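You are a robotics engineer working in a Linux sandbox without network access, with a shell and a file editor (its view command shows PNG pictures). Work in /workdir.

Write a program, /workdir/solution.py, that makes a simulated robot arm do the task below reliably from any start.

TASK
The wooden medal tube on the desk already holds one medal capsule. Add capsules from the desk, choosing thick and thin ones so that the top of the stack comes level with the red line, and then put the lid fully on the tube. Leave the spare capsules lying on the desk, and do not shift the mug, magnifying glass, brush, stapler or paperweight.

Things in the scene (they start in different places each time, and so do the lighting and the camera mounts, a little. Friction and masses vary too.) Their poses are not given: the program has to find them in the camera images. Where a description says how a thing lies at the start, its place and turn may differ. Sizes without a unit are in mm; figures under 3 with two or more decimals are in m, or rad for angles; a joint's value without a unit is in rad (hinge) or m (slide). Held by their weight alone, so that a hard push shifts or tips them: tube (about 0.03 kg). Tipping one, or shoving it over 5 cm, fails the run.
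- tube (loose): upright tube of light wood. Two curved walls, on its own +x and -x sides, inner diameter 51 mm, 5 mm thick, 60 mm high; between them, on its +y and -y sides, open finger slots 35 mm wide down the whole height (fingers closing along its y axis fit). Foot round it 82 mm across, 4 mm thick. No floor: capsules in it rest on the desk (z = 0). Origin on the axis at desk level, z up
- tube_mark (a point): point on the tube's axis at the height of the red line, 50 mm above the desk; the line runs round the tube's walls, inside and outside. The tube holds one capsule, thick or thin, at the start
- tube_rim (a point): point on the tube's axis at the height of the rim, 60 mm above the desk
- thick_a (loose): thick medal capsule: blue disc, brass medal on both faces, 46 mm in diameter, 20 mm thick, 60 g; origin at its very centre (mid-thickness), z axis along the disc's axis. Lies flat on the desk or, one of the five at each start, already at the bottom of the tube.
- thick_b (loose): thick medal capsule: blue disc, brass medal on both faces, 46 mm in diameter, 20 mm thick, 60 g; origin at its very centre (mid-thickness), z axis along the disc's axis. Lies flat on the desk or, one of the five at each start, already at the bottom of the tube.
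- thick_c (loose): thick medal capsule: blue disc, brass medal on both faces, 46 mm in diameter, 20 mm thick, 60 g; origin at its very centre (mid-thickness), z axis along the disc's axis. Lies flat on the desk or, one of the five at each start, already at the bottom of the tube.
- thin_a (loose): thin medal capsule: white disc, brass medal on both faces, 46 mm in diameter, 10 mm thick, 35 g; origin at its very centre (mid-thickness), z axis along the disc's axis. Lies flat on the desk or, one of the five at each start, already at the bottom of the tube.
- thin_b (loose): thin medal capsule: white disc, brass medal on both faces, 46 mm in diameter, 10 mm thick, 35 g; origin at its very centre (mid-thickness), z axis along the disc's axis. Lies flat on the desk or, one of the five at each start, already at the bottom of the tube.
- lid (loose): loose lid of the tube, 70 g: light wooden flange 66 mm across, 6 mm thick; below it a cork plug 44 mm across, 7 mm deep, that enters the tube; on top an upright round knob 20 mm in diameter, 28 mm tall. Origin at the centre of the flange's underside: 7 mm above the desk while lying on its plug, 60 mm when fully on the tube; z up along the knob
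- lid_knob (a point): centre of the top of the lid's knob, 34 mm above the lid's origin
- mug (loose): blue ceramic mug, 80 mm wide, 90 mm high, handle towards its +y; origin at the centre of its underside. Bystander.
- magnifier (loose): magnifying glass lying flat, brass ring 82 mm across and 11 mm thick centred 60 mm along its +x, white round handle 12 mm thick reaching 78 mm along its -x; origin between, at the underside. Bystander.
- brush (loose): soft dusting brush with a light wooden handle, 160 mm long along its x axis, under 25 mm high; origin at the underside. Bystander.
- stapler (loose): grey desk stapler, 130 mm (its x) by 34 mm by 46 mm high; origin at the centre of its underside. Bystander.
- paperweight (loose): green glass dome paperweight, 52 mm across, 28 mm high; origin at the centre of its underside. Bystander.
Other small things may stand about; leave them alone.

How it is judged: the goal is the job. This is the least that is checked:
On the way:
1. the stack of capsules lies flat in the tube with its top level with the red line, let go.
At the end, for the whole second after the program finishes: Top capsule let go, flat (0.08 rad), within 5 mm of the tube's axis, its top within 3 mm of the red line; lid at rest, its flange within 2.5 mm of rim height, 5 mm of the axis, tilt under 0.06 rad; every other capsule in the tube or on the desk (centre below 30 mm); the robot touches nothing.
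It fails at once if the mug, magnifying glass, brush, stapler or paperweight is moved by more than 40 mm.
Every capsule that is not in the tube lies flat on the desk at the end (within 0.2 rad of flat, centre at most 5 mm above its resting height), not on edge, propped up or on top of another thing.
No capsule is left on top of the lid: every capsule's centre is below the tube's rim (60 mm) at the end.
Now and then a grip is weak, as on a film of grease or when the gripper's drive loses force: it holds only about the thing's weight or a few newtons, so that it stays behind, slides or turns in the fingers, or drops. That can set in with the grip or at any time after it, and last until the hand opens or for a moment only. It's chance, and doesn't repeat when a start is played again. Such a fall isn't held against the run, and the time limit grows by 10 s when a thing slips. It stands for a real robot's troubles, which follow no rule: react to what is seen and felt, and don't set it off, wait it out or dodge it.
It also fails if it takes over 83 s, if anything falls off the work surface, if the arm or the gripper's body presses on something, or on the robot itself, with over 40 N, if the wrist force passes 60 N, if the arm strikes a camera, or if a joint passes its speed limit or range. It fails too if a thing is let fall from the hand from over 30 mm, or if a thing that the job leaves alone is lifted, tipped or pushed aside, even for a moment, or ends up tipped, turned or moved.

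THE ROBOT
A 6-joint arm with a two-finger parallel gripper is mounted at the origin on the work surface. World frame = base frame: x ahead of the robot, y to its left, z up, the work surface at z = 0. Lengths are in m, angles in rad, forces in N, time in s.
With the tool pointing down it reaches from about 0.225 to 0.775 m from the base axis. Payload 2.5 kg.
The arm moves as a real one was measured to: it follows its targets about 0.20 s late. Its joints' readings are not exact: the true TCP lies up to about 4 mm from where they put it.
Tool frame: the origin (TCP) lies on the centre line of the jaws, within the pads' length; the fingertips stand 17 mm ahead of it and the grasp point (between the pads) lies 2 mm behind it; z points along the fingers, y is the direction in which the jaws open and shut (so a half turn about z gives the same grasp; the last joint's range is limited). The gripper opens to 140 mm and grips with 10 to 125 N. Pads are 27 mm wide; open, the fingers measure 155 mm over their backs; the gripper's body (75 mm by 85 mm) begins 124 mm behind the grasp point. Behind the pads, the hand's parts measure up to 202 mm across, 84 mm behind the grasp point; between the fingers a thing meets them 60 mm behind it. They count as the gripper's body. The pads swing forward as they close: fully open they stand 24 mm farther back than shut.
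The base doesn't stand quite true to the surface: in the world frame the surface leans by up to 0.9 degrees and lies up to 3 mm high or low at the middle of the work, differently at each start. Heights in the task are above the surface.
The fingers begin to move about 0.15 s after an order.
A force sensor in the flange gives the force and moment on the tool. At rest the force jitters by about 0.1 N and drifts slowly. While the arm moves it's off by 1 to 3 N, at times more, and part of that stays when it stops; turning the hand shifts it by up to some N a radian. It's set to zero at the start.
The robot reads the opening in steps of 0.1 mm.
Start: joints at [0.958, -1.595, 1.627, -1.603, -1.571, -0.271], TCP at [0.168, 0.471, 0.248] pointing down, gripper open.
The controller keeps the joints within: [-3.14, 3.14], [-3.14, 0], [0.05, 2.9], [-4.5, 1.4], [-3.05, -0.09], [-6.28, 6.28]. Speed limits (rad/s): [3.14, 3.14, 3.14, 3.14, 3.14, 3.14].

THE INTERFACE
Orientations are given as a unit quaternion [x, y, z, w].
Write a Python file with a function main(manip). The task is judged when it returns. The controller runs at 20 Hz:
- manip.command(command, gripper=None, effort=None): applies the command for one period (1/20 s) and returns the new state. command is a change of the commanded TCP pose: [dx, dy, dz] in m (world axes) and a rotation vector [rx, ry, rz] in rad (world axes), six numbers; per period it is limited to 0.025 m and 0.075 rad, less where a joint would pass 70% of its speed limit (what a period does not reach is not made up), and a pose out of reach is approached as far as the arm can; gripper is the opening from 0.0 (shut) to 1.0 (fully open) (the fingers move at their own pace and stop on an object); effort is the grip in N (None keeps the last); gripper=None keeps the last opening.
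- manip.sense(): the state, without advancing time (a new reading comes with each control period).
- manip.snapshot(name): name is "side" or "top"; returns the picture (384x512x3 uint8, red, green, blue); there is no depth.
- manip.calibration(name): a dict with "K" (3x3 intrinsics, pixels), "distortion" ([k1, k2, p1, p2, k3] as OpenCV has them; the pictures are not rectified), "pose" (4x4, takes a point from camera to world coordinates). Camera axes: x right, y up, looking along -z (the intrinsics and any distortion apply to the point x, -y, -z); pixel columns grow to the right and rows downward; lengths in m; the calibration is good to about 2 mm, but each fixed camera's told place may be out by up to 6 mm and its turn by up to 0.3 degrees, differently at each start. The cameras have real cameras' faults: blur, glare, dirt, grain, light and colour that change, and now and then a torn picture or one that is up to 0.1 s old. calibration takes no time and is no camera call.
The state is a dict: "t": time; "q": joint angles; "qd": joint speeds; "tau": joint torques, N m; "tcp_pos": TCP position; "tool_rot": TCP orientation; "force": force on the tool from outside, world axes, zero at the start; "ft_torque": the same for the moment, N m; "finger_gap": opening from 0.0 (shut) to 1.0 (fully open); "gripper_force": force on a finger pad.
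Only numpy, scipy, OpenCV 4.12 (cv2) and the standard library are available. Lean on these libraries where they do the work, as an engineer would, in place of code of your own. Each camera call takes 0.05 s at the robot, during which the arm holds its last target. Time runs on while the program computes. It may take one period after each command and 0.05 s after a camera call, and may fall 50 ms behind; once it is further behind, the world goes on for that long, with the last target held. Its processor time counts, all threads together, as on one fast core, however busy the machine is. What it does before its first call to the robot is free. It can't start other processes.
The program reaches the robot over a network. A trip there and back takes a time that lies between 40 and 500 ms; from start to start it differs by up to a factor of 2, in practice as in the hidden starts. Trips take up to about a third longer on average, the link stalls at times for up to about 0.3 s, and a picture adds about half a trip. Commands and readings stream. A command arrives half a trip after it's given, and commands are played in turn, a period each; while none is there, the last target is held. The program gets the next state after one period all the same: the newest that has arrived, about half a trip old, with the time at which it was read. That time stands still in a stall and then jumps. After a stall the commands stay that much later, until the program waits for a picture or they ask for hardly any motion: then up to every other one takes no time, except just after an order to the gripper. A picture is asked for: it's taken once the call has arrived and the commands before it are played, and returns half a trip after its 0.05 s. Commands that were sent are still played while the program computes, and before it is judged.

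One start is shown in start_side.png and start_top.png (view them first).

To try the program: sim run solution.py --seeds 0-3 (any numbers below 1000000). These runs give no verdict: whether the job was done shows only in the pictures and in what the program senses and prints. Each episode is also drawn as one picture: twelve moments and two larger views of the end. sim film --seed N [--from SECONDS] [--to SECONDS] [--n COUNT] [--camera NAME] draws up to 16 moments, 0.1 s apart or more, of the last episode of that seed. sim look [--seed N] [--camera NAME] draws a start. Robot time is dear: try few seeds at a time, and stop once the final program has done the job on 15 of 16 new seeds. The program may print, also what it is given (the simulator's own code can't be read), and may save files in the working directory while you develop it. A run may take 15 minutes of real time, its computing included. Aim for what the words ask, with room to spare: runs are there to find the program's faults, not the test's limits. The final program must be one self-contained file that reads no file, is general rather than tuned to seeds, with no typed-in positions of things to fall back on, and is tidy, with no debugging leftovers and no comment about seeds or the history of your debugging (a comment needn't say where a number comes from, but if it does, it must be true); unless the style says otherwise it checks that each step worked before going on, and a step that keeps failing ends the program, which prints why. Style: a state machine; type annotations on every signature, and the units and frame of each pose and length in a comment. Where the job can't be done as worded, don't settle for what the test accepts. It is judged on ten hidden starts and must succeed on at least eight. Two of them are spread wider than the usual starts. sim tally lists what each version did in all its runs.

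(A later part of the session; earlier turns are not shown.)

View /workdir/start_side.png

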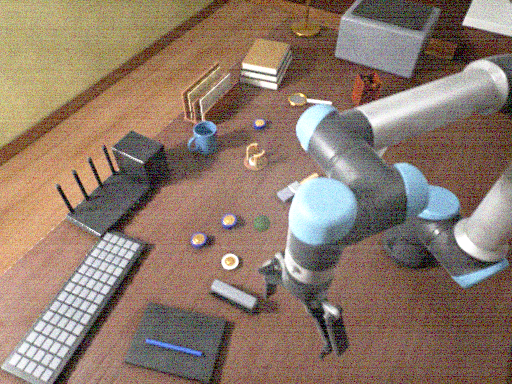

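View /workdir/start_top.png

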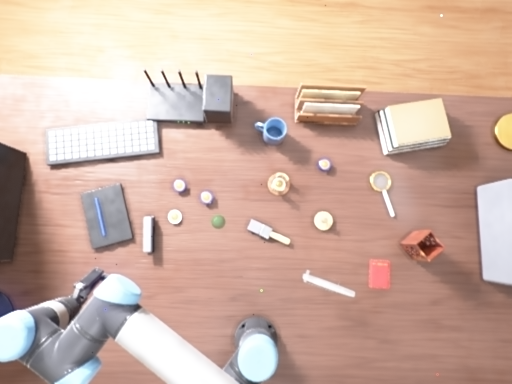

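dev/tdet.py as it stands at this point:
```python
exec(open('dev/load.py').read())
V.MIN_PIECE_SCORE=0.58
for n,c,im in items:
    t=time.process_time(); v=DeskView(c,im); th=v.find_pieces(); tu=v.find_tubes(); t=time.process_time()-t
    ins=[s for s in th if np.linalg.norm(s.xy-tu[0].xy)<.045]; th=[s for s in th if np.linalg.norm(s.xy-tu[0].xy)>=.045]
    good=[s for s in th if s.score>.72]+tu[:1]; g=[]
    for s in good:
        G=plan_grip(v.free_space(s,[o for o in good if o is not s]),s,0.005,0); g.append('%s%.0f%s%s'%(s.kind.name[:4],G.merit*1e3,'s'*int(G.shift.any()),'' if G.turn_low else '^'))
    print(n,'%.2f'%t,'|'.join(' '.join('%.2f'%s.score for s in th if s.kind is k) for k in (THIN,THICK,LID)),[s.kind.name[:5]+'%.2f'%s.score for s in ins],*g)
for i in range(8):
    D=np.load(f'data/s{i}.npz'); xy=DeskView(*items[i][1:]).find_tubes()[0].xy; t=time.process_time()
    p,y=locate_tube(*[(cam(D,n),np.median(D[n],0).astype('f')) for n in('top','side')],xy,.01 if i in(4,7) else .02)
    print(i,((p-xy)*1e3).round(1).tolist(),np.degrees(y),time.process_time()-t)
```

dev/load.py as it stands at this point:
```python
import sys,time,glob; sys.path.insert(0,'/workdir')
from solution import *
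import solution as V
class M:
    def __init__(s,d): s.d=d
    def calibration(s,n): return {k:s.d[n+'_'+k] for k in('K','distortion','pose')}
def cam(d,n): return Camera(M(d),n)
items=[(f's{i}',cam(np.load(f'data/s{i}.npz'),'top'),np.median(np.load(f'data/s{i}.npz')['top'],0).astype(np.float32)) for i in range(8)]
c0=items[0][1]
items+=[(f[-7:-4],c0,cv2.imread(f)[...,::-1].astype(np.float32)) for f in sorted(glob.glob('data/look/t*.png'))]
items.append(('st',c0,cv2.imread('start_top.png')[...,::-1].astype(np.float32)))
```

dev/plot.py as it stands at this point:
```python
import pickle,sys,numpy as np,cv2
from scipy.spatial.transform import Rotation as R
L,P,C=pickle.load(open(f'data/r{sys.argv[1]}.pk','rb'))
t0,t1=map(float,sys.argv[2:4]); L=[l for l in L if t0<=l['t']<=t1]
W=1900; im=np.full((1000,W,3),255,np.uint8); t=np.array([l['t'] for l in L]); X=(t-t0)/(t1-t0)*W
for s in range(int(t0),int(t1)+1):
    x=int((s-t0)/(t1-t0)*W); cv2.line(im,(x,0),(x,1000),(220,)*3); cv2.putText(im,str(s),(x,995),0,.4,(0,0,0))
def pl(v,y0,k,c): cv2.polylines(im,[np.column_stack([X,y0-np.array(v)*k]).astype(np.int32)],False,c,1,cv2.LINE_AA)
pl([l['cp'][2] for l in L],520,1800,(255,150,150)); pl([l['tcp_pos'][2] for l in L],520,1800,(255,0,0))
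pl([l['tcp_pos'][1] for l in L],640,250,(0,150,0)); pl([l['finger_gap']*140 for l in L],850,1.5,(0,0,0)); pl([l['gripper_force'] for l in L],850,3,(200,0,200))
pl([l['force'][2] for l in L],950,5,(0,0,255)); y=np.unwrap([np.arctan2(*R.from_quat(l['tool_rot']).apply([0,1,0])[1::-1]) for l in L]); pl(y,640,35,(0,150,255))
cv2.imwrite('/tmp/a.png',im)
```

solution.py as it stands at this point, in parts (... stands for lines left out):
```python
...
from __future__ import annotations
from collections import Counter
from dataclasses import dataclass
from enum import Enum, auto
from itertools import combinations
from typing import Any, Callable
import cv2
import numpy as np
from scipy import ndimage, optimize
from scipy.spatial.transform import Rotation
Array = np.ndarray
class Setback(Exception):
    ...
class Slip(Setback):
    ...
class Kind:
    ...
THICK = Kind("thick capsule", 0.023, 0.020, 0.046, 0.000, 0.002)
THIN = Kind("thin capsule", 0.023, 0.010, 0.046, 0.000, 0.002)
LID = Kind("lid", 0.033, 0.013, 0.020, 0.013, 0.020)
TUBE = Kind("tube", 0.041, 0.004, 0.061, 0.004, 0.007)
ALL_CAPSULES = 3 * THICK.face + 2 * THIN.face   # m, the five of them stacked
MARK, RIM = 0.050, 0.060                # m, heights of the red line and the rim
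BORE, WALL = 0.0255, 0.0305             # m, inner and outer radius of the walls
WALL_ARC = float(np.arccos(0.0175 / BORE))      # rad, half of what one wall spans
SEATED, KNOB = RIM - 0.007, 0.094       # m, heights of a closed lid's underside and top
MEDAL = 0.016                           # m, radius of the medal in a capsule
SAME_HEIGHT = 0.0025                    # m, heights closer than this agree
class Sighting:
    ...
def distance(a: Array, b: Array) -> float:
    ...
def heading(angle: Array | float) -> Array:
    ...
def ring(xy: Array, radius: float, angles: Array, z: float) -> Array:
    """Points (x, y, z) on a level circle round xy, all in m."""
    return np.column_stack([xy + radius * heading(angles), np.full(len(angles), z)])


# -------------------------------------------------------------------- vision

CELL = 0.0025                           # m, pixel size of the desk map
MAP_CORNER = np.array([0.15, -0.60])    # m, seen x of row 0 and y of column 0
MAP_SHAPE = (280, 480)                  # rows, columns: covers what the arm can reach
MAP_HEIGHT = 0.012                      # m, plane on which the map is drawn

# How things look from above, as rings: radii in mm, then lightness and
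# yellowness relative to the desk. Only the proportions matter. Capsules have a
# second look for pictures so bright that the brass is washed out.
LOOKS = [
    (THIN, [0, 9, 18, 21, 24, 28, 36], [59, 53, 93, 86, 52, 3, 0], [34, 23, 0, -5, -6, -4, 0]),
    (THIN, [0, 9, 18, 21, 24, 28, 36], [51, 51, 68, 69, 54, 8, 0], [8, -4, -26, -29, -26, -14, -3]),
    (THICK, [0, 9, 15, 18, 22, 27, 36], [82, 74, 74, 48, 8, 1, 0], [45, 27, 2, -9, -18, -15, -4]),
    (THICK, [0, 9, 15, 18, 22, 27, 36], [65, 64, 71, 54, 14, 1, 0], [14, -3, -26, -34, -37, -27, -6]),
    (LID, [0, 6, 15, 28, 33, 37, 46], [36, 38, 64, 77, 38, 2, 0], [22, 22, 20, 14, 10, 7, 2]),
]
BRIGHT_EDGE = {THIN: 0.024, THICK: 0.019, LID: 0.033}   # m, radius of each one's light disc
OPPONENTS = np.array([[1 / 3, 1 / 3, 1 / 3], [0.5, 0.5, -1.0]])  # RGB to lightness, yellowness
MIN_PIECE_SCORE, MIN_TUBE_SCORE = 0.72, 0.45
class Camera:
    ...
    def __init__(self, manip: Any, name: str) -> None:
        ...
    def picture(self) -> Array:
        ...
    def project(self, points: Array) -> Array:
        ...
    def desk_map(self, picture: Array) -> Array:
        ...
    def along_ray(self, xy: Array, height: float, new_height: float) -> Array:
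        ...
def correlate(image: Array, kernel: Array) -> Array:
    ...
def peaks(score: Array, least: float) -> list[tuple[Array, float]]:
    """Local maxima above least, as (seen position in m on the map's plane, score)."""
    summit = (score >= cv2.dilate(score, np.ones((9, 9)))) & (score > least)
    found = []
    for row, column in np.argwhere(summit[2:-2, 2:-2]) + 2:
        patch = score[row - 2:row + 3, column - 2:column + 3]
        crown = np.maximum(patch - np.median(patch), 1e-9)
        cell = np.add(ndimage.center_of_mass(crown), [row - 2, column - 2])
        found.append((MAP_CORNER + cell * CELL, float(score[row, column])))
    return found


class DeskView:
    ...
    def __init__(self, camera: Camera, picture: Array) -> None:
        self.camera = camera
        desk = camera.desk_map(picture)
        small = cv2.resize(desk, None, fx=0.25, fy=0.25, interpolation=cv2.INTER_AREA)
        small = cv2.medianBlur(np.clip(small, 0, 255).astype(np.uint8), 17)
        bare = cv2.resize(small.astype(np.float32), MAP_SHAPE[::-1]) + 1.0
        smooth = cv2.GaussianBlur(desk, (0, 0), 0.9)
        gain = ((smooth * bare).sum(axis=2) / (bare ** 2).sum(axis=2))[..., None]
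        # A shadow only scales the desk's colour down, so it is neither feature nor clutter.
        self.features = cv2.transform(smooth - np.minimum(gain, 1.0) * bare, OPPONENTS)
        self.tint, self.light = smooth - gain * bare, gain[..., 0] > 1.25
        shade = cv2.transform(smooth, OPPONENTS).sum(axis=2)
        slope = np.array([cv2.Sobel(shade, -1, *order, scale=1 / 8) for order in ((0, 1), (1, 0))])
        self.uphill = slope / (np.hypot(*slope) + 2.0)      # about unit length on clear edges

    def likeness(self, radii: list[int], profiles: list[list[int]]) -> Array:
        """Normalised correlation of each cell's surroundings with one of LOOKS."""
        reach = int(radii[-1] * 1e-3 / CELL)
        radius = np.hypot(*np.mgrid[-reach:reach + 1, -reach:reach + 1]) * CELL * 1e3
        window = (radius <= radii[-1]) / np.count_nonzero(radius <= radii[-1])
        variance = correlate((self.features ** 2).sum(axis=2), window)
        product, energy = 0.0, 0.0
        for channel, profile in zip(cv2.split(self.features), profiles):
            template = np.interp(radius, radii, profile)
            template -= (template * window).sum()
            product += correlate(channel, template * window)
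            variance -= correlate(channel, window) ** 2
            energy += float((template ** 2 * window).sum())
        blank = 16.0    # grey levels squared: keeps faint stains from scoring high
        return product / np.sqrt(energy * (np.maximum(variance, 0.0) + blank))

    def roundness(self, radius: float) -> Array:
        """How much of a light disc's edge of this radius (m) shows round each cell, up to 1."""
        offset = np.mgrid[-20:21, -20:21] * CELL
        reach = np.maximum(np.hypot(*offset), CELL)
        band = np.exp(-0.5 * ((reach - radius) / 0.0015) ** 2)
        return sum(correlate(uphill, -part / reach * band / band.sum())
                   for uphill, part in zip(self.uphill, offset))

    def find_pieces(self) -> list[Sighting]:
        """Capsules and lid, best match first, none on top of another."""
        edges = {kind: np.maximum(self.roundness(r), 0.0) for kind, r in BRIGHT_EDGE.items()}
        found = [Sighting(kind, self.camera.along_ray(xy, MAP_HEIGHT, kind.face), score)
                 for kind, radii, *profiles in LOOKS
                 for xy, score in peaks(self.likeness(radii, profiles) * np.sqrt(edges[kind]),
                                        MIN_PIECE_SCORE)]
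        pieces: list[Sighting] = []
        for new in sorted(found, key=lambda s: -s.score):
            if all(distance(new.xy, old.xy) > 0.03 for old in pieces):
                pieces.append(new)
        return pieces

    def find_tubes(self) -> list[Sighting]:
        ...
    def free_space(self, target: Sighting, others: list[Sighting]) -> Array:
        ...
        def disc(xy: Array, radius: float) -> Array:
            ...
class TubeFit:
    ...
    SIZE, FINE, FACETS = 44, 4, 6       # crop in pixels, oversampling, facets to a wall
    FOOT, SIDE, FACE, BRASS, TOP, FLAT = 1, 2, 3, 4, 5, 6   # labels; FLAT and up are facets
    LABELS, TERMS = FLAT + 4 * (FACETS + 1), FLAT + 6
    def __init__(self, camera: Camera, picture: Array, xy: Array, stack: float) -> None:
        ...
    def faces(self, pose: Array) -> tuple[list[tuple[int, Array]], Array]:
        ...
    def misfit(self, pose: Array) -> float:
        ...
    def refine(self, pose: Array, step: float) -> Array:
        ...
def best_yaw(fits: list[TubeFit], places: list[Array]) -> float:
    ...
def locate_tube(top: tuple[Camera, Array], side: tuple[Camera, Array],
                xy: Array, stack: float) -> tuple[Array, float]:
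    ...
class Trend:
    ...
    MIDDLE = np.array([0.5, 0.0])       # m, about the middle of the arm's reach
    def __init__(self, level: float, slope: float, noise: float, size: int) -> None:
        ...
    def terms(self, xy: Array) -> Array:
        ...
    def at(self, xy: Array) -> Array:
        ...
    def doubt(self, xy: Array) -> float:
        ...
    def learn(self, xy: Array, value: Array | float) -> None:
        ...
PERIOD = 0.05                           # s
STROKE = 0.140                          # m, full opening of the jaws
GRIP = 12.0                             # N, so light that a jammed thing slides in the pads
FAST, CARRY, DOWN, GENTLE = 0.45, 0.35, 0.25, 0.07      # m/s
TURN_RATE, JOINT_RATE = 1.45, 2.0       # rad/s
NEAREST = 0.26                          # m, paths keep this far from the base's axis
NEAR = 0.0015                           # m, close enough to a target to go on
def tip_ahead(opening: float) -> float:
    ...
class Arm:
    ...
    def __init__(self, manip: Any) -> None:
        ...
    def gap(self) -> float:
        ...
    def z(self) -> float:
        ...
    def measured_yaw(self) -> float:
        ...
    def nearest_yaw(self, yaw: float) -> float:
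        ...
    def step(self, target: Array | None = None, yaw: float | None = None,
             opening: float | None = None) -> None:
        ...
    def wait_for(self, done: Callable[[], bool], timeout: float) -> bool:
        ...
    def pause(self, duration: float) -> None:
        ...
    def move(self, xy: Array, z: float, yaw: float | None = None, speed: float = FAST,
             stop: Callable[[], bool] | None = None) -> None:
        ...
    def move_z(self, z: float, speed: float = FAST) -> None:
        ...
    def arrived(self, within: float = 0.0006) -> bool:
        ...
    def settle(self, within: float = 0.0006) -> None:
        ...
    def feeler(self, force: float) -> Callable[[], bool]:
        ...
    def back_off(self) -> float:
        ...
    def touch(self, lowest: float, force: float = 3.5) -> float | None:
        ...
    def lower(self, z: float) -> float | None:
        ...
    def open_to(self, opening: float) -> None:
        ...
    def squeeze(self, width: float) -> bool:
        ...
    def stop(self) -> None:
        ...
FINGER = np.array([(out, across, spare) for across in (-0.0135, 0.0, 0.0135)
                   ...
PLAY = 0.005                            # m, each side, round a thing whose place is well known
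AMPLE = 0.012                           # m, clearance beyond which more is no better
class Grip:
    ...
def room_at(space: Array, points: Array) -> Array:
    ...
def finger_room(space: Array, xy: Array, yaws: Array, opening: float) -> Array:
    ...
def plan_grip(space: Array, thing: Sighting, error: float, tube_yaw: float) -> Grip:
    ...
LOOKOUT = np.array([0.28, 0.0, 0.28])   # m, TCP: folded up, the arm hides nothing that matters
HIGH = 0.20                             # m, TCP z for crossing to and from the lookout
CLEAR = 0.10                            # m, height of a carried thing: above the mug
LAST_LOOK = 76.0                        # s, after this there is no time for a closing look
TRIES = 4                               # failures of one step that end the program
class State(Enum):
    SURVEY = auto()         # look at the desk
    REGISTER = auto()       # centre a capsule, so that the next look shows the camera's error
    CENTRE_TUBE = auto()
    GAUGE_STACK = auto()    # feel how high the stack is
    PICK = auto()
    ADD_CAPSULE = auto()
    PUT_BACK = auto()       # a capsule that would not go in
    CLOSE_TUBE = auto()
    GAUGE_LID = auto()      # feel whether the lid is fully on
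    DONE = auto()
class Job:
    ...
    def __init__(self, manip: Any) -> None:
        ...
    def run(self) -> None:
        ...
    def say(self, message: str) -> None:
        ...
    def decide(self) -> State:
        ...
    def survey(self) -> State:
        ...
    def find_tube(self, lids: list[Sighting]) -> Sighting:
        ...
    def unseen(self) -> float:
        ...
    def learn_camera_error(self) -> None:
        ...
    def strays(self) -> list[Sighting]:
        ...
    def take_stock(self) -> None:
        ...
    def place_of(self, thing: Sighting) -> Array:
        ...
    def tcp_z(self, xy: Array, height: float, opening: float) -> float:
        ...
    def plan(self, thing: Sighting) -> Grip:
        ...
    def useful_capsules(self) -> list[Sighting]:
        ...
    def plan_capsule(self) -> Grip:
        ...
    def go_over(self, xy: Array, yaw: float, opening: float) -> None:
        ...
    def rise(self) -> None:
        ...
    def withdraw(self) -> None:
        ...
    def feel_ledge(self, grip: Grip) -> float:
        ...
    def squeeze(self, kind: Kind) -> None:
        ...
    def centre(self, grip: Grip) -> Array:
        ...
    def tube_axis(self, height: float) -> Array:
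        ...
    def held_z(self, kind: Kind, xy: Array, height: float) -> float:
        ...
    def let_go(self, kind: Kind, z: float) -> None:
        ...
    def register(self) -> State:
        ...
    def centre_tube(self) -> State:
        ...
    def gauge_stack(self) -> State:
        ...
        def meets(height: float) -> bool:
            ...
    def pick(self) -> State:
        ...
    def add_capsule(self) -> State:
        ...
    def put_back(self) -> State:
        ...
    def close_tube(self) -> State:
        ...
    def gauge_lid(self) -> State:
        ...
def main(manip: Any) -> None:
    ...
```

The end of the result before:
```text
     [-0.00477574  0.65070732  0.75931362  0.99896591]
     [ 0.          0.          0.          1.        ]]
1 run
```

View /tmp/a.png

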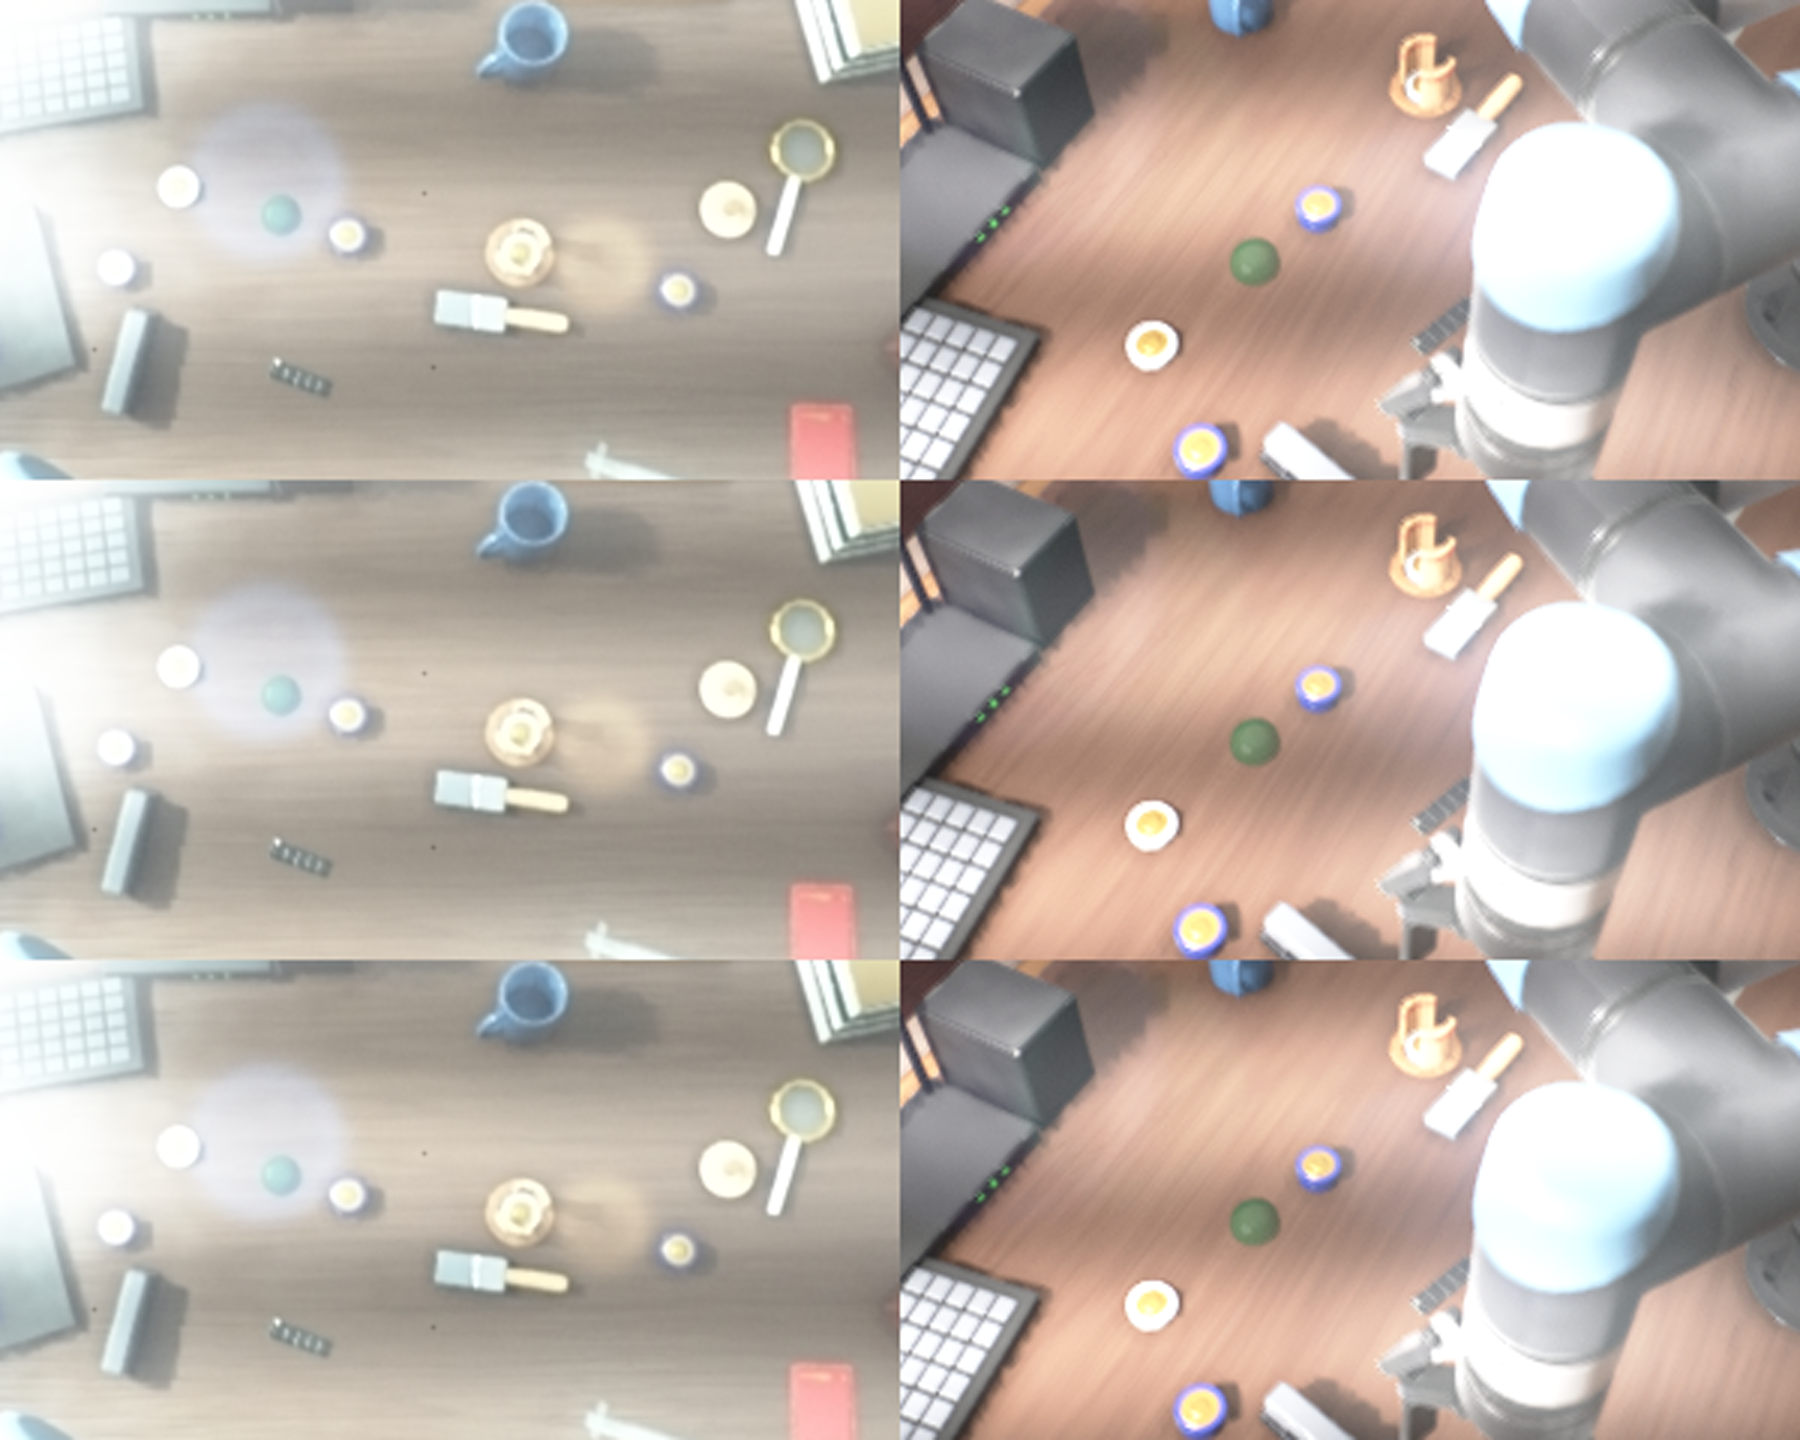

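```bash
cd /workdir; cp pics/look_43.png data/look/t011.png; for s in $(seq 140 209); do f=$(sim look --seed $s --camera top | awk '{print $2}'); mv $f data/look/t$s.png; done
cat > dev/tdet.py <<'E'
exec(open('dev/load.py').read())
D=np.load('data/s8.npz'); items+=[('s8',cam(D,'top'),np.median(D['top'],0).astype('f'))]+[('s8',cam(D,'top'),i.astype('f')) for i in D['top']]
V.MIN_PIECE_SCORE=0.55; lo=[];hi=[]
for n,c,im in items:
    v=DeskView(c,im); th=v.find_pieces(); tu=v.find_tubes()
    lid=[s for s in th if s.kind is LID and s.score>.72]; tu=[t for t in tu if not lid or distance(t.xy,lid[0].xy)>.033]
    th=[s for s in th if np.linalg.norm(s.xy-tu[0].xy)>=.045]
    C=[s for s in th if s.kind is not LID]; Ld=[s for s in th if s.kind is LID]
    ok=len(C)>=4 and sum(s.kind is THICK for s in C[:4]) in(2,3) and Ld
    l=min(C[3].score,Ld[0].score) if ok else 0; h=max([s.score for s in C[4:]+Ld[1:]]+[0]); lo.append(l);hi.append(h)
    if l<.81 or h>.68 or tu[0].score<.66 or (len(tu)>1 and tu[0].score-tu[1].score<.06): print(n,'|'.join(' '.join('%.2f'%s.score for s in th if s.kind is k) for k in (THIN,THICK,LID)),[round(t.score,2) for t in tu[:3]],tu[0].xy.round(2),len(tu)>1 and tu[1].xy.round(2))
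print(len(lo),np.sort(lo)[:8].round(2),np.sort(hi)[-8:].round(2))
if len(sys.argv)>1:
  for i in range(9):
    D=np.load(f'data/s{i}.npz'); T=DeskView(cam(D,'top'),np.median(D['top'],0).astype('f')).find_pieces()[:5]
    S=DeskView(cam(D,'side'),np.median(D['side'],0).astype('f')).find_pieces()
    print(i,[(s.kind.name[:5],round(s.score,2),min(((s.xy-t.xy)*1e3 for t in T),key=np.linalg.norm).round().tolist()) for s in S[:7]])
E
OMP_NUM_THREADS=1 python3 dev/tdet.py s
```

```text
s3 0.95 0.92|0.91 0.90|0.80 [0.75, 0.61, 0.6] [ 0.57 -0.11] [ 0.25 -0.45]
011 0.87|0.91 0.86 0.76|0.90 [0.86, 0.63, 0.57] [ 0.48 -0.11] [0.19 0.51]
102 0.94 0.91|0.95 0.93 0.69|0.90 [0.83, 0.65, 0.58] [ 0.43 -0.03] [ 0.26 -0.44]
114 0.93 0.90|0.86 0.84 0.64|0.90 [0.63, 0.57, 0.57] [ 0.65 -0.16] [ 0.26 -0.46]
123 0.93 0.90|0.95 0.93 0.65|0.87 [0.68, 0.63, 0.59] [ 0.54 -0.08] [ 0.26 -0.44]
130 0.95|0.93 0.91 0.91 0.70|0.90 [0.85, 0.68, 0.55] [ 0.49 -0.11] [ 0.23 -0.43]
144 0.92 0.92|0.91 0.88|0.90 [0.67, 0.62, 0.61] [ 0.61 -0.16] [ 0.23 -0.44]
145 0.96 0.92|0.95 0.90 0.69 0.57|0.84 [0.72, 0.63, 0.6] [ 0.54 -0.12] [ 0.21 -0.46]
169 0.90 0.88|0.80 0.76|0.83 [0.74, 0.56, 0.51] [ 0.53 -0.03] [ 0.24 -0.45]
178 0.93 0.90|0.91 0.90|0.86 [0.65, 0.6, 0.58] [ 0.66 -0.14] [ 0.25 -0.43]
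197 0.89|0.91 0.72 0.72 0.58|0.93 [0.8, 0.61, 0.61] [0.47 0.01] [ 0.24 -0.48]
s8 0.72|0.92 0.87 0.67|0.87 [0.85, 0.55, 0.55] [ 0.47 -0.09] [ 0.24 -0.45]
s8 0.78|0.91 0.86 0.62|0.87 [0.85, 0.57, 0.55] [ 0.47 -0.09] [ 0.21 -0.45]
s8 0.72|0.92 0.86 0.67|0.86 [0.85, 0.55, 0.54] [ 0.47 -0.09] [ 0.24 -0.45]
s8 0.66|0.91 0.87 0.74|0.86 [0.85, 0.55, 0.51] [ 0.47 -0.09] [ 0.25 -0.45]
124 [0.62 0.66 0.67 0.67 0.72 0.76 0.76 0.8 ] [0.66 0.66 0.67 0.67 0.67 0.69 0.69 0.7 ]
0 [('lid', 0.88, [-9.0, 7.0]), ('thin ', 0.88, [-10.0, -1.0]), ('thin ', 0.87, [-10.0, 0.0]), ('thick', 0.73, [-9.0, -0.0]), ('thin ', 0.65, [72.0, 79.0]), ('thick', 0.63, [-8.0, 6.0]), ('thick', 0.56, [179.0, -263.0])]
1 [('thin ', 0.88, [3.0, -10.0]), ('thin ', 0.88, [2.0, -8.0]), ('thick', 0.75, [0.0, -8.0]), ('lid', 0.74, [2.0, -7.0])]
2 [('thin ', 0.86, [2.0, 5.0]), ('thin ', 0.86, [1.0, 5.0]), ('lid', 0.84, [2.0, 5.0]), ('thick', 0.64, [1.0, 12.0]), ('thin ', 0.6, [118.0, 179.0])]
3 [('lid', 0.87, [0.0, 3.0]), ('thin ', 0.86, [0.0, 4.0]), ('thick', 0.61, [0.0, 1.0]), ('thick', 0.59, [129.0, -246.0])]
4 [('thin ', 0.88, [1.0, 3.0]), ('lid', 0.84, [3.0, 7.0]), ('thick', 0.7, [1.0, 2.0]), ('thick', 0.65, [1.0, 4.0])]
5 [('thin ', 0.82, [2.0, -0.0]), ('thick', 0.68, [0.0, 2.0]), ('thick', 0.62, [1.0, 2.0])]
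6 [('thin ', 0.89, [6.0, 3.0]), ('thin ', 0.85, [6.0, 3.0]), ('lid', 0.8, [3.0, 1.0]), ('thick', 0.66, [55.0, 129.0]), ('thick', 0.6, [8.0, 2.0]), ('thin ', 0.59, [-143.0, 142.0]), ('thick', 0.56, [130.0, -175.0])]
7 [('thin ', 0.79, [5.0, 4.0]), ('thick', 0.65, [4.0, 2.0]), ('thick', 0.61, [4.0, 3.0]), ('thin ', 0.56, [223.0, -177.0])]
8 [('thin ', 0.76, [13.0, 3.0]), ('thick', 0.62, [11.0, 4.0])]
```

```bash
cd /workdir; python3 - <<'E'
s=open('solution.py').read()
def R(a,b):
    global s
    assert s.count(a)==1,a
    s=s.replace(a,b)
R('''# yellowness relative to the desk. Only the proportions matter. Capsules have a
# second look for pictures so bright that the brass is washed out.''','''# yellowness relative to the desk. Only the proportions matter. The second and
# third looks are for overexposure and glare, which wash the colours out.''')
R('''    (THICK, [0, 9, 15, 18, 22, 27, 36], [82''','''    (THIN, [0, 9, 18, 21, 24, 28, 36], [70, 70, 70, 68, 45, 4, 0], [-5, -5, -8, -8, -7, -4, 0]),
    (THICK, [0, 9, 15, 18, 22, 27, 36], [82''')
R('''    (LID, [0, 6, 15, 28, 33, 37, 46], [36, 38, 64, 77, 38, 2, 0], [22, 22, 20, 14, 10, 7, 2]),
''','''    (THICK, [0, 9, 15, 18, 22, 27, 36], [70, 70, 70, 55, 14, 1, 0], [-5, -8, -14, -18, -20, -15, -4]),
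    (LID, [0, 6, 15, 28, 33, 37, 46], [36, 38, 64, 77, 38, 2, 0], [22, 22, 20, 14, 10, 7, 2]),
    (LID, [0, 6, 15, 28, 33, 37, 46], [50, 52, 63, 66, 41, 6, 0], [5, 3, -4, -9, -4, 0, 1]),
''')
a=s.index('    def likeness('); b=s.index('    def roundness')
s=s[:a]+'''    def contrast(self, window: Array) -> Array:
        """Spread of the features in a window round each cell, apart from an even fade."""
        offsets = np.indices(window.shape) - len(window) // 2
        trends = [window, *(window * o / np.sqrt((window * o ** 2).sum()) for o in offsets)]
        variance = correlate((self.features ** 2).sum(axis=2), window)
        variance -= sum(correlate(channel, trend) ** 2
                        for channel in cv2.split(self.features) for trend in trends)
        blank = 9.0     # grey levels squared: keeps faint stains from scoring high
        return np.sqrt(np.maximum(variance, 0.0) + blank)

    def likeness(self, kind: Kind) -> Array:
        """Best normalised correlation of each cell's surroundings with the kind's LOOKS."""
        looks = [look[1:] for look in LOOKS if look[0] is kind]
        outer = looks[0][0][-1]
        reach = int(outer * 1e-3 / CELL)
        radius = np.hypot(*np.mgrid[-reach:reach + 1, -reach:reach + 1]) * CELL * 1e3
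        window = (radius <= outer) / np.count_nonzero(radius <= outer)
        products = []
        for radii, *profiles in looks:
            template = np.array([np.interp(radius, radii, profile) for profile in profiles])
            template -= (template * window).sum(axis=(1, 2), keepdims=True)
            template *= window / np.sqrt((template ** 2 * window).sum())
            products.append(sum(map(correlate, cv2.split(self.features), template)))
        return np.max(products, axis=0) / self.contrast(window)

'''+s[b:]
a=s.index('        edges = {kind:'); b=s.index('        pieces: list[Sighting] = []')
s=s[:a]+'''        found = []
        for kind, edge in BRIGHT_EDGE.items():
            match = self.likeness(kind) * np.sqrt(np.maximum(self.roundness(edge), 0.0))
            found += [Sighting(kind, self.camera.along_ray(xy, MAP_HEIGHT, kind.face), score)
                      for xy, score in peaks(match, MIN_PIECE_SCORE)]
'''+s[b:]
R("slope / (np.hypot(*slope) + 2.0)","slope / (np.hypot(*slope) + 1.5)")
open('solution.py','w').write(s)
E
time OMP_NUM_THREADS=1 python3 dev/tdet.py; python3 -c "
import cv2,numpy as np
cv2.imwrite('/tmp/a.png',cv2.resize(np.vstack([np.hstack([cv2.imread(f'data/look/t{s}.png')[100:340,100:450] for s in r]) for r in((169,197),(114,178))]),None,fx=2.5,fy=2.5,interpolation=2))"
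```

View /tmp/a.png

```text
s4 0.96 0.63|0.93 0.93 0.92 0.57|0.91 [0.73, 0.68, 0.59] [ 0.67 -0.03] [ 0.24 -0.45]
s5 0.97 0.95 0.72 0.56|0.95 0.95 0.57|0.94 [0.8, 0.67, 0.56] [ 0.59 -0.06] [ 0.24 -0.44]
s6 0.93 0.92|0.90 0.85 0.71 0.62|0.95 [0.88, 0.67, 0.63] [0.56 0.02] [ 0.25 -0.46]
100 0.96 0.96|0.93 0.92 0.69|0.91 [0.84, 0.67, 0.63] [ 0.52 -0.01] [ 0.25 -0.44]
102 0.96 0.93|0.96 0.95 0.76|0.91 [0.86, 0.7, 0.61] [ 0.43 -0.03] [ 0.26 -0.44]
106 0.96 0.95 0.59|0.95 0.91 0.69 0.63|0.92 0.63 [0.85, 0.68, 0.6] [ 0.56 -0.06] [ 0.27 -0.46]
107 0.95|0.95 0.94 0.93 0.68 0.62 0.56 0.56|0.95 0.59 [0.91, 0.66, 0.64] [ 0.48 -0.07] [ 0.26 -0.43]
108 0.96 0.95|0.95 0.95 0.68|0.90 [0.85, 0.64, 0.58] [ 0.51 -0.04] [ 0.21 -0.46]
114 0.94 0.92|0.88 0.86 0.71 0.61 0.57|0.92 [0.66, 0.61, 0.6] [ 0.65 -0.16] [ 0.25 -0.46]
117 0.95|0.95 0.94 0.93 0.74|0.93 [0.88, 0.71, 0.51] [ 0.48 -0.11] [ 0.24 -0.46]
122 0.94 0.94 0.62|0.94 0.89 0.68|0.91 [0.78, 0.65, 0.48] [0.64 0.  ] [ 0.28 -0.46]
123 0.94 0.92|0.96 0.94 0.74 0.58 0.58|0.89 0.56 [0.72, 0.67, 0.63] [ 0.54 -0.08] [ 0.26 -0.44]
124 0.96 0.94|0.96 0.90 0.68 0.66 0.56 0.55|0.89 0.61 [0.71, 0.65, 0.65] [0.68 0.07] [ 0.25 -0.47]
126 0.95 0.93|0.94 0.94 0.74|0.94 [0.83, 0.65, 0.63] [0.44 0.13] [0.2  0.52]
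127 0.96 0.93|0.95 0.91 0.69 0.57|0.92 [0.86, 0.67, 0.45] [ 0.51 -0.15] [ 0.24 -0.44]
128 0.96|0.94 0.94 0.88 0.72|0.92 0.55 [0.9, 0.68, 0.58] [ 0.45 -0.1 ] [ 0.27 -0.44]
130 0.96|0.94 0.93 0.92 0.78|0.91 0.57 [0.88, 0.72, 0.57] [ 0.49 -0.11] [ 0.23 -0.43]
136 0.96 0.95|0.95 0.94 0.75|0.92 [0.84, 0.63, 0.54] [ 0.54 -0.1 ] [ 0.27 -0.45]
143 0.96 0.95|0.96 0.96 0.72 0.57|0.96 0.59 [0.88, 0.67, 0.63] [ 0.51 -0.08] [ 0.25 -0.48]
144 0.94 0.93|0.92 0.90 0.60 0.57|0.92 [0.7, 0.65, 0.65] [ 0.61 -0.16] [ 0.24 -0.44]
145 0.96 0.93 0.61|0.96 0.92 0.76 0.70|0.86 [0.76, 0.67, 0.63] [ 0.54 -0.12] [ 0.21 -0.46]
152 0.97 0.96|0.96 0.95 0.68|0.95 [0.83, 0.67, 0.54] [ 0.45 -0.03] [ 0.27 -0.47]
153 0.94 0.55|0.95 0.94 0.94 0.70|0.92 [0.86, 0.65, 0.46] [0.48 0.04] [ 0.23 -0.43]
156 0.95 0.92 0.55|0.91 0.89 0.68|0.93 [0.79, 0.62, 0.59] [0.51 0.02] [ 0.26 -0.47]
164 0.95 0.94 0.56|0.94 0.92 0.73|0.92 [0.78, 0.62, 0.48] [ 0.52 -0.03] [ 0.26 -0.46]
165 0.95 0.95|0.92 0.91 0.70|0.92 0.56 [0.83, 0.64, 0.48] [0.56 0.03] [ 0.25 -0.44]
169 0.91 0.90|0.83 0.79 0.65|0.85 [0.78, 0.61, 0.55] [ 0.53 -0.03] [ 0.24 -0.45]
171 0.95 0.94|0.95 0.85 0.71|0.88 0.62 [0.87, 0.67, 0.61] [0.49 0.11] [ 0.27 -0.44]
176 0.96 0.96 0.56|0.95 0.92 0.68|0.93 [0.81, 0.66, 0.66] [ 0.59 -0.13] [ 0.22 -0.43]
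178 0.94 0.92|0.92 0.91 0.60 0.58|0.88 [0.69, 0.64, 0.62] [ 0.66 -0.14] [ 0.25 -0.43]
181 0.96 0.94|0.93 0.88 0.68|0.92 0.60 [0.72, 0.6, 0.54] [ 0.26 -0.43] [0.22 0.56]
187 0.96 0.95|0.93 0.92 0.70 0.57|0.93 [0.81, 0.67, 0.66] [ 0.63 -0.03] [ 0.26 -0.48]
189 0.95|0.96 0.96 0.92 0.69 0.61 0.58 0.56|0.90 [0.87, 0.63, 0.6] [ 0.46 -0.  ] [ 0.27 -0.47]
191 0.95 0.95|0.91 0.91 0.73|0.88 [0.72, 0.64, 0.61] [ 0.67 -0.08] [ 0.25 -0.48]
192 0.96 0.95 0.62|0.96 0.94 0.69 0.62|0.89 [0.72, 0.65, 0.64] [ 0.45 -0.03] [ 0.2  -0.46]
197 0.91|0.92 0.75 0.74 0.65|0.95 0.58 [0.83, 0.65, 0.65] [0.47 0.01] [ 0.24 -0.48]
198 0.93|0.94 0.94 0.92 0.72|0.90 0.57 [0.78, 0.62, 0.58] [0.62 0.12] [ 0.27 -0.44]
199 0.95 0.94 0.69|0.95 0.94 0.62 0.60|0.88 [0.86, 0.73, 0.64] [ 0.58 -0.  ] [0.19 0.53]
204 0.95|0.93 0.89 0.87 0.69|0.94 0.56 [0.91, 0.66, 0.66] [0.49 0.02] [ 0.2  -0.45]
206 0.95|0.94 0.93 0.92 0.70|0.90 [0.84, 0.62, 0.62] [ 0.54 -0.13] [ 0.24 -0.46]
209 0.97 0.96|0.91 0.90 0.74|0.93 0.55 [0.76, 0.65, 0.64] [0.45 0.06] [ 0.25 -0.49]
s8 0.80 0.60|0.93 0.91 0.77|0.91 [0.88, 0.59, 0.58] [ 0.47 -0.09] [ 0.21 -0.45]
s8 0.84 0.60|0.93 0.90 0.74 0.57|0.90 [0.88, 0.61, 0.59] [ 0.47 -0.09] [ 0.21 -0.45]
s8 0.80 0.60|0.93 0.90 0.77|0.91 [0.88, 0.59, 0.58] [ 0.47 -0.09] [ 0.21 -0.45]
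s8 0.75 0.61|0.93 0.91 0.82|0.91 [0.88, 0.58, 0.55] [ 0.47 -0.09] [ 0.25 -0.45]
124 [0.74 0.74 0.75 0.77 0.77 0.79 0.81 0.83] [0.74 0.74 0.74 0.74 0.75 0.76 0.76 0.78]

real	0m24.640s
user	0m24.390s
sys	0m0.999s
```

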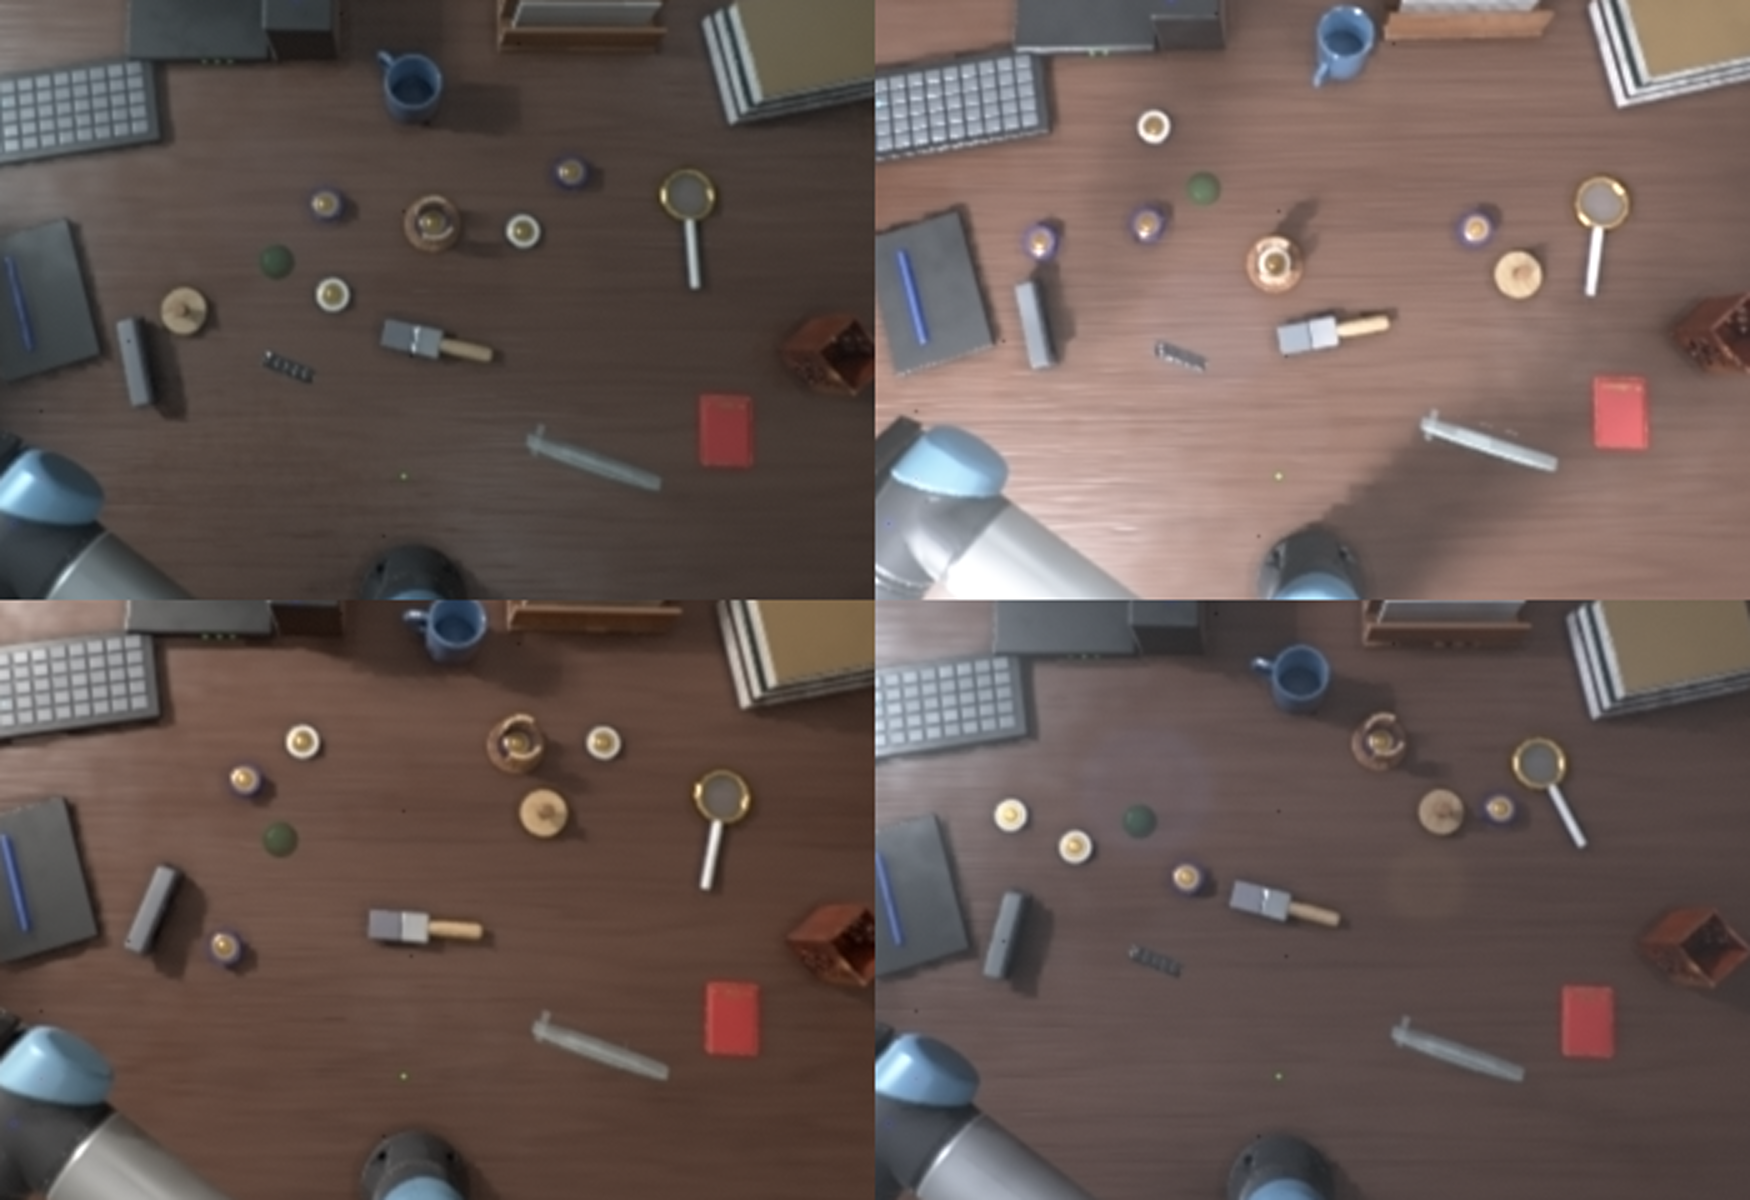

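```bash
cd /workdir; cat > dev/t8.py <<'E'
exec(open('dev/load.py').read())
D=np.load('data/s8.npz'); items+=[('s8',cam(D,'top'),np.median(D['top'],0).astype('f'))]
V.MIN_PIECE_SCORE=0.55; rows=[]; np.set_printoptions(precision=0,suppress=True,linewidth=200)
TB=[]
for n,c,im in items:
    v=DeskView(c,im); th=v.find_pieces(); tu=v.find_tubes(); d=c.desk_map(im); gb=cv2.blur(d[...,1]-d[...,2],(5,5))-cv2.blur(d[...,1]-d[...,2],(41,41))
    cell=lambda s:tuple(((c.along_ray(s.xy,s.kind.face,MAP_HEIGHT)-MAP_CORNER)/CELL).round().astype(int))
    lid=[s for s in th if s.kind is LID and s.score>.72]; tu=[t for t in tu if not lid or distance(t.xy,lid[0].xy)>.033]
    t0=[t for t in tu if abs(t.xy[1])<.25][0]
    TB.append((t0.score,gb[cell(t0)],max([t.score for t in tu if distance(t.xy,t0.xy)>.03 and gb[cell(t)]>3]+[0])))
    th=[s for s in th if np.linalg.norm(s.xy-t0.xy)>=.045]; C=[s for s in th if s.kind is not LID]
    Lk={k:v.likeness(k) for k in(THICK,THIN)}; Rd={k:v.roundness(BRIGHT_EDGE[k]) for k in Lk}; R2=v.roundness(0.017)
    for i,s in enumerate(C):
        rows.append((n,s.kind.name[:5],i<4,Lk[s.kind][cell(s)],Rd[s.kind][cell(s)],R2[cell(s)],s.xy.round(2).tolist()))
        if n in('197','169') and s.kind is THICK and i<4:
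            r,k=cell(s); a=np.linspace(0,6.28,40); rs=np.array([0,6,9,12,15,18,22,27,36])[:,None]*1e-3/CELL
            print(cv2.remap(v.features,(k+rs*np.cos(a)).astype('f'),(r+rs*np.sin(a)).astype('f'),1).mean(1).T)
for r in sorted([r for r in rows if r[2]],key=lambda r:r[3]*r[4])[:12]+sorted([r for r in rows if not r[2]],key=lambda r:-r[3]*r[4])[:14]: print(*r[:3],'%.2f %.2f %.2f'%r[3:6],r[6])
TB=np.array(TB); print(np.sort(TB[:,0]*100)[:6],np.sort(TB[:,1])[:6],np.sort(TB[:,2]*100)[-6:])
E
OMP_NUM_THREADS=1 python3 dev/t8.py
```

```text
[[ 32.  33.  33.  33.  29.  17.   2.   0.   0.]
 [ 24.  18.  13.   5.  -2.  -8. -12. -10.  -3.]]
[[ 26.  30.  30.  31.  27.  16.   2.   1.   0.]
 [ 21.  15.   9.   2.  -5. -11. -15. -12.  -3.]]
[[ 73.  66.  66.  68.  61.  39.   8.   1.   0.]
 [ 43.  34.  23.   9.  -4. -15. -23. -19.  -6.]]
[[ 52.  50.  46.  43.  36.  22.   5.   2.   2.]
 [ 26.  15.   4.  -8. -20. -29. -32. -24.  -6.]]
[[ 46.  42.  39.  37.  30.  16.   2.   1.   0.]
 [ 29.  20.  10.  -1. -12. -20. -23. -18.  -4.]]
s8 thick True 0.89 0.76 0.64 [0.45, 0.41]
197 thick True 0.78 0.89 0.89 [0.53, 0.2]
s8 thin  True 0.90 0.78 0.21 [0.56, 0.34]
197 thick True 0.79 0.89 0.90 [0.5, 0.35]
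169 thick True 0.84 0.87 0.88 [0.61, -0.24]
169 thick True 0.88 0.89 0.89 [0.56, 0.12]
011 thick True 0.93 0.84 0.76 [0.46, 0.38]
141 thick True 0.87 0.91 0.91 [0.64, 0.08]
166 thick True 0.89 0.90 0.90 [0.48, -0.1]
184 thick True 0.88 0.91 0.91 [0.7, 0.19]
171 thick True 0.89 0.90 0.90 [0.66, -0.21]
121 thick True 0.89 0.91 0.91 [0.63, 0.27]
130 thick False 0.86 0.81 0.76 [0.36, 0.05]
102 thick False 0.85 0.80 0.76 [0.26, 0.12]
145 thick False 0.86 0.78 0.66 [0.34, -0.02]
136 thick False 0.85 0.78 0.66 [0.4, -0.05]
123 thick False 0.83 0.79 0.79 [0.39, 0.04]
126 thick False 0.85 0.77 0.66 [0.43, 0.0]
209 thick False 0.84 0.77 0.67 [0.34, 0.03]
117 thick False 0.84 0.76 0.60 [0.36, -0.02]
191 thick False 0.83 0.77 0.66 [0.4, -0.02]
s5 thin  False 0.81 0.80 0.51 [0.38, 0.03]
143 thick False 0.82 0.78 0.69 [0.43, -0.01]
164 thick False 0.84 0.76 0.73 [0.42, 0.07]
171 thick False 0.81 0.78 0.64 [0.43, -0.07]
s6 thick False 0.81 0.77 0.74 [0.39, -0.04]
[54. 66. 69. 70. 71. 71.] [11. 14. 14. 15. 16. 16.] [65. 66. 68. 72. 73. 73.]
```

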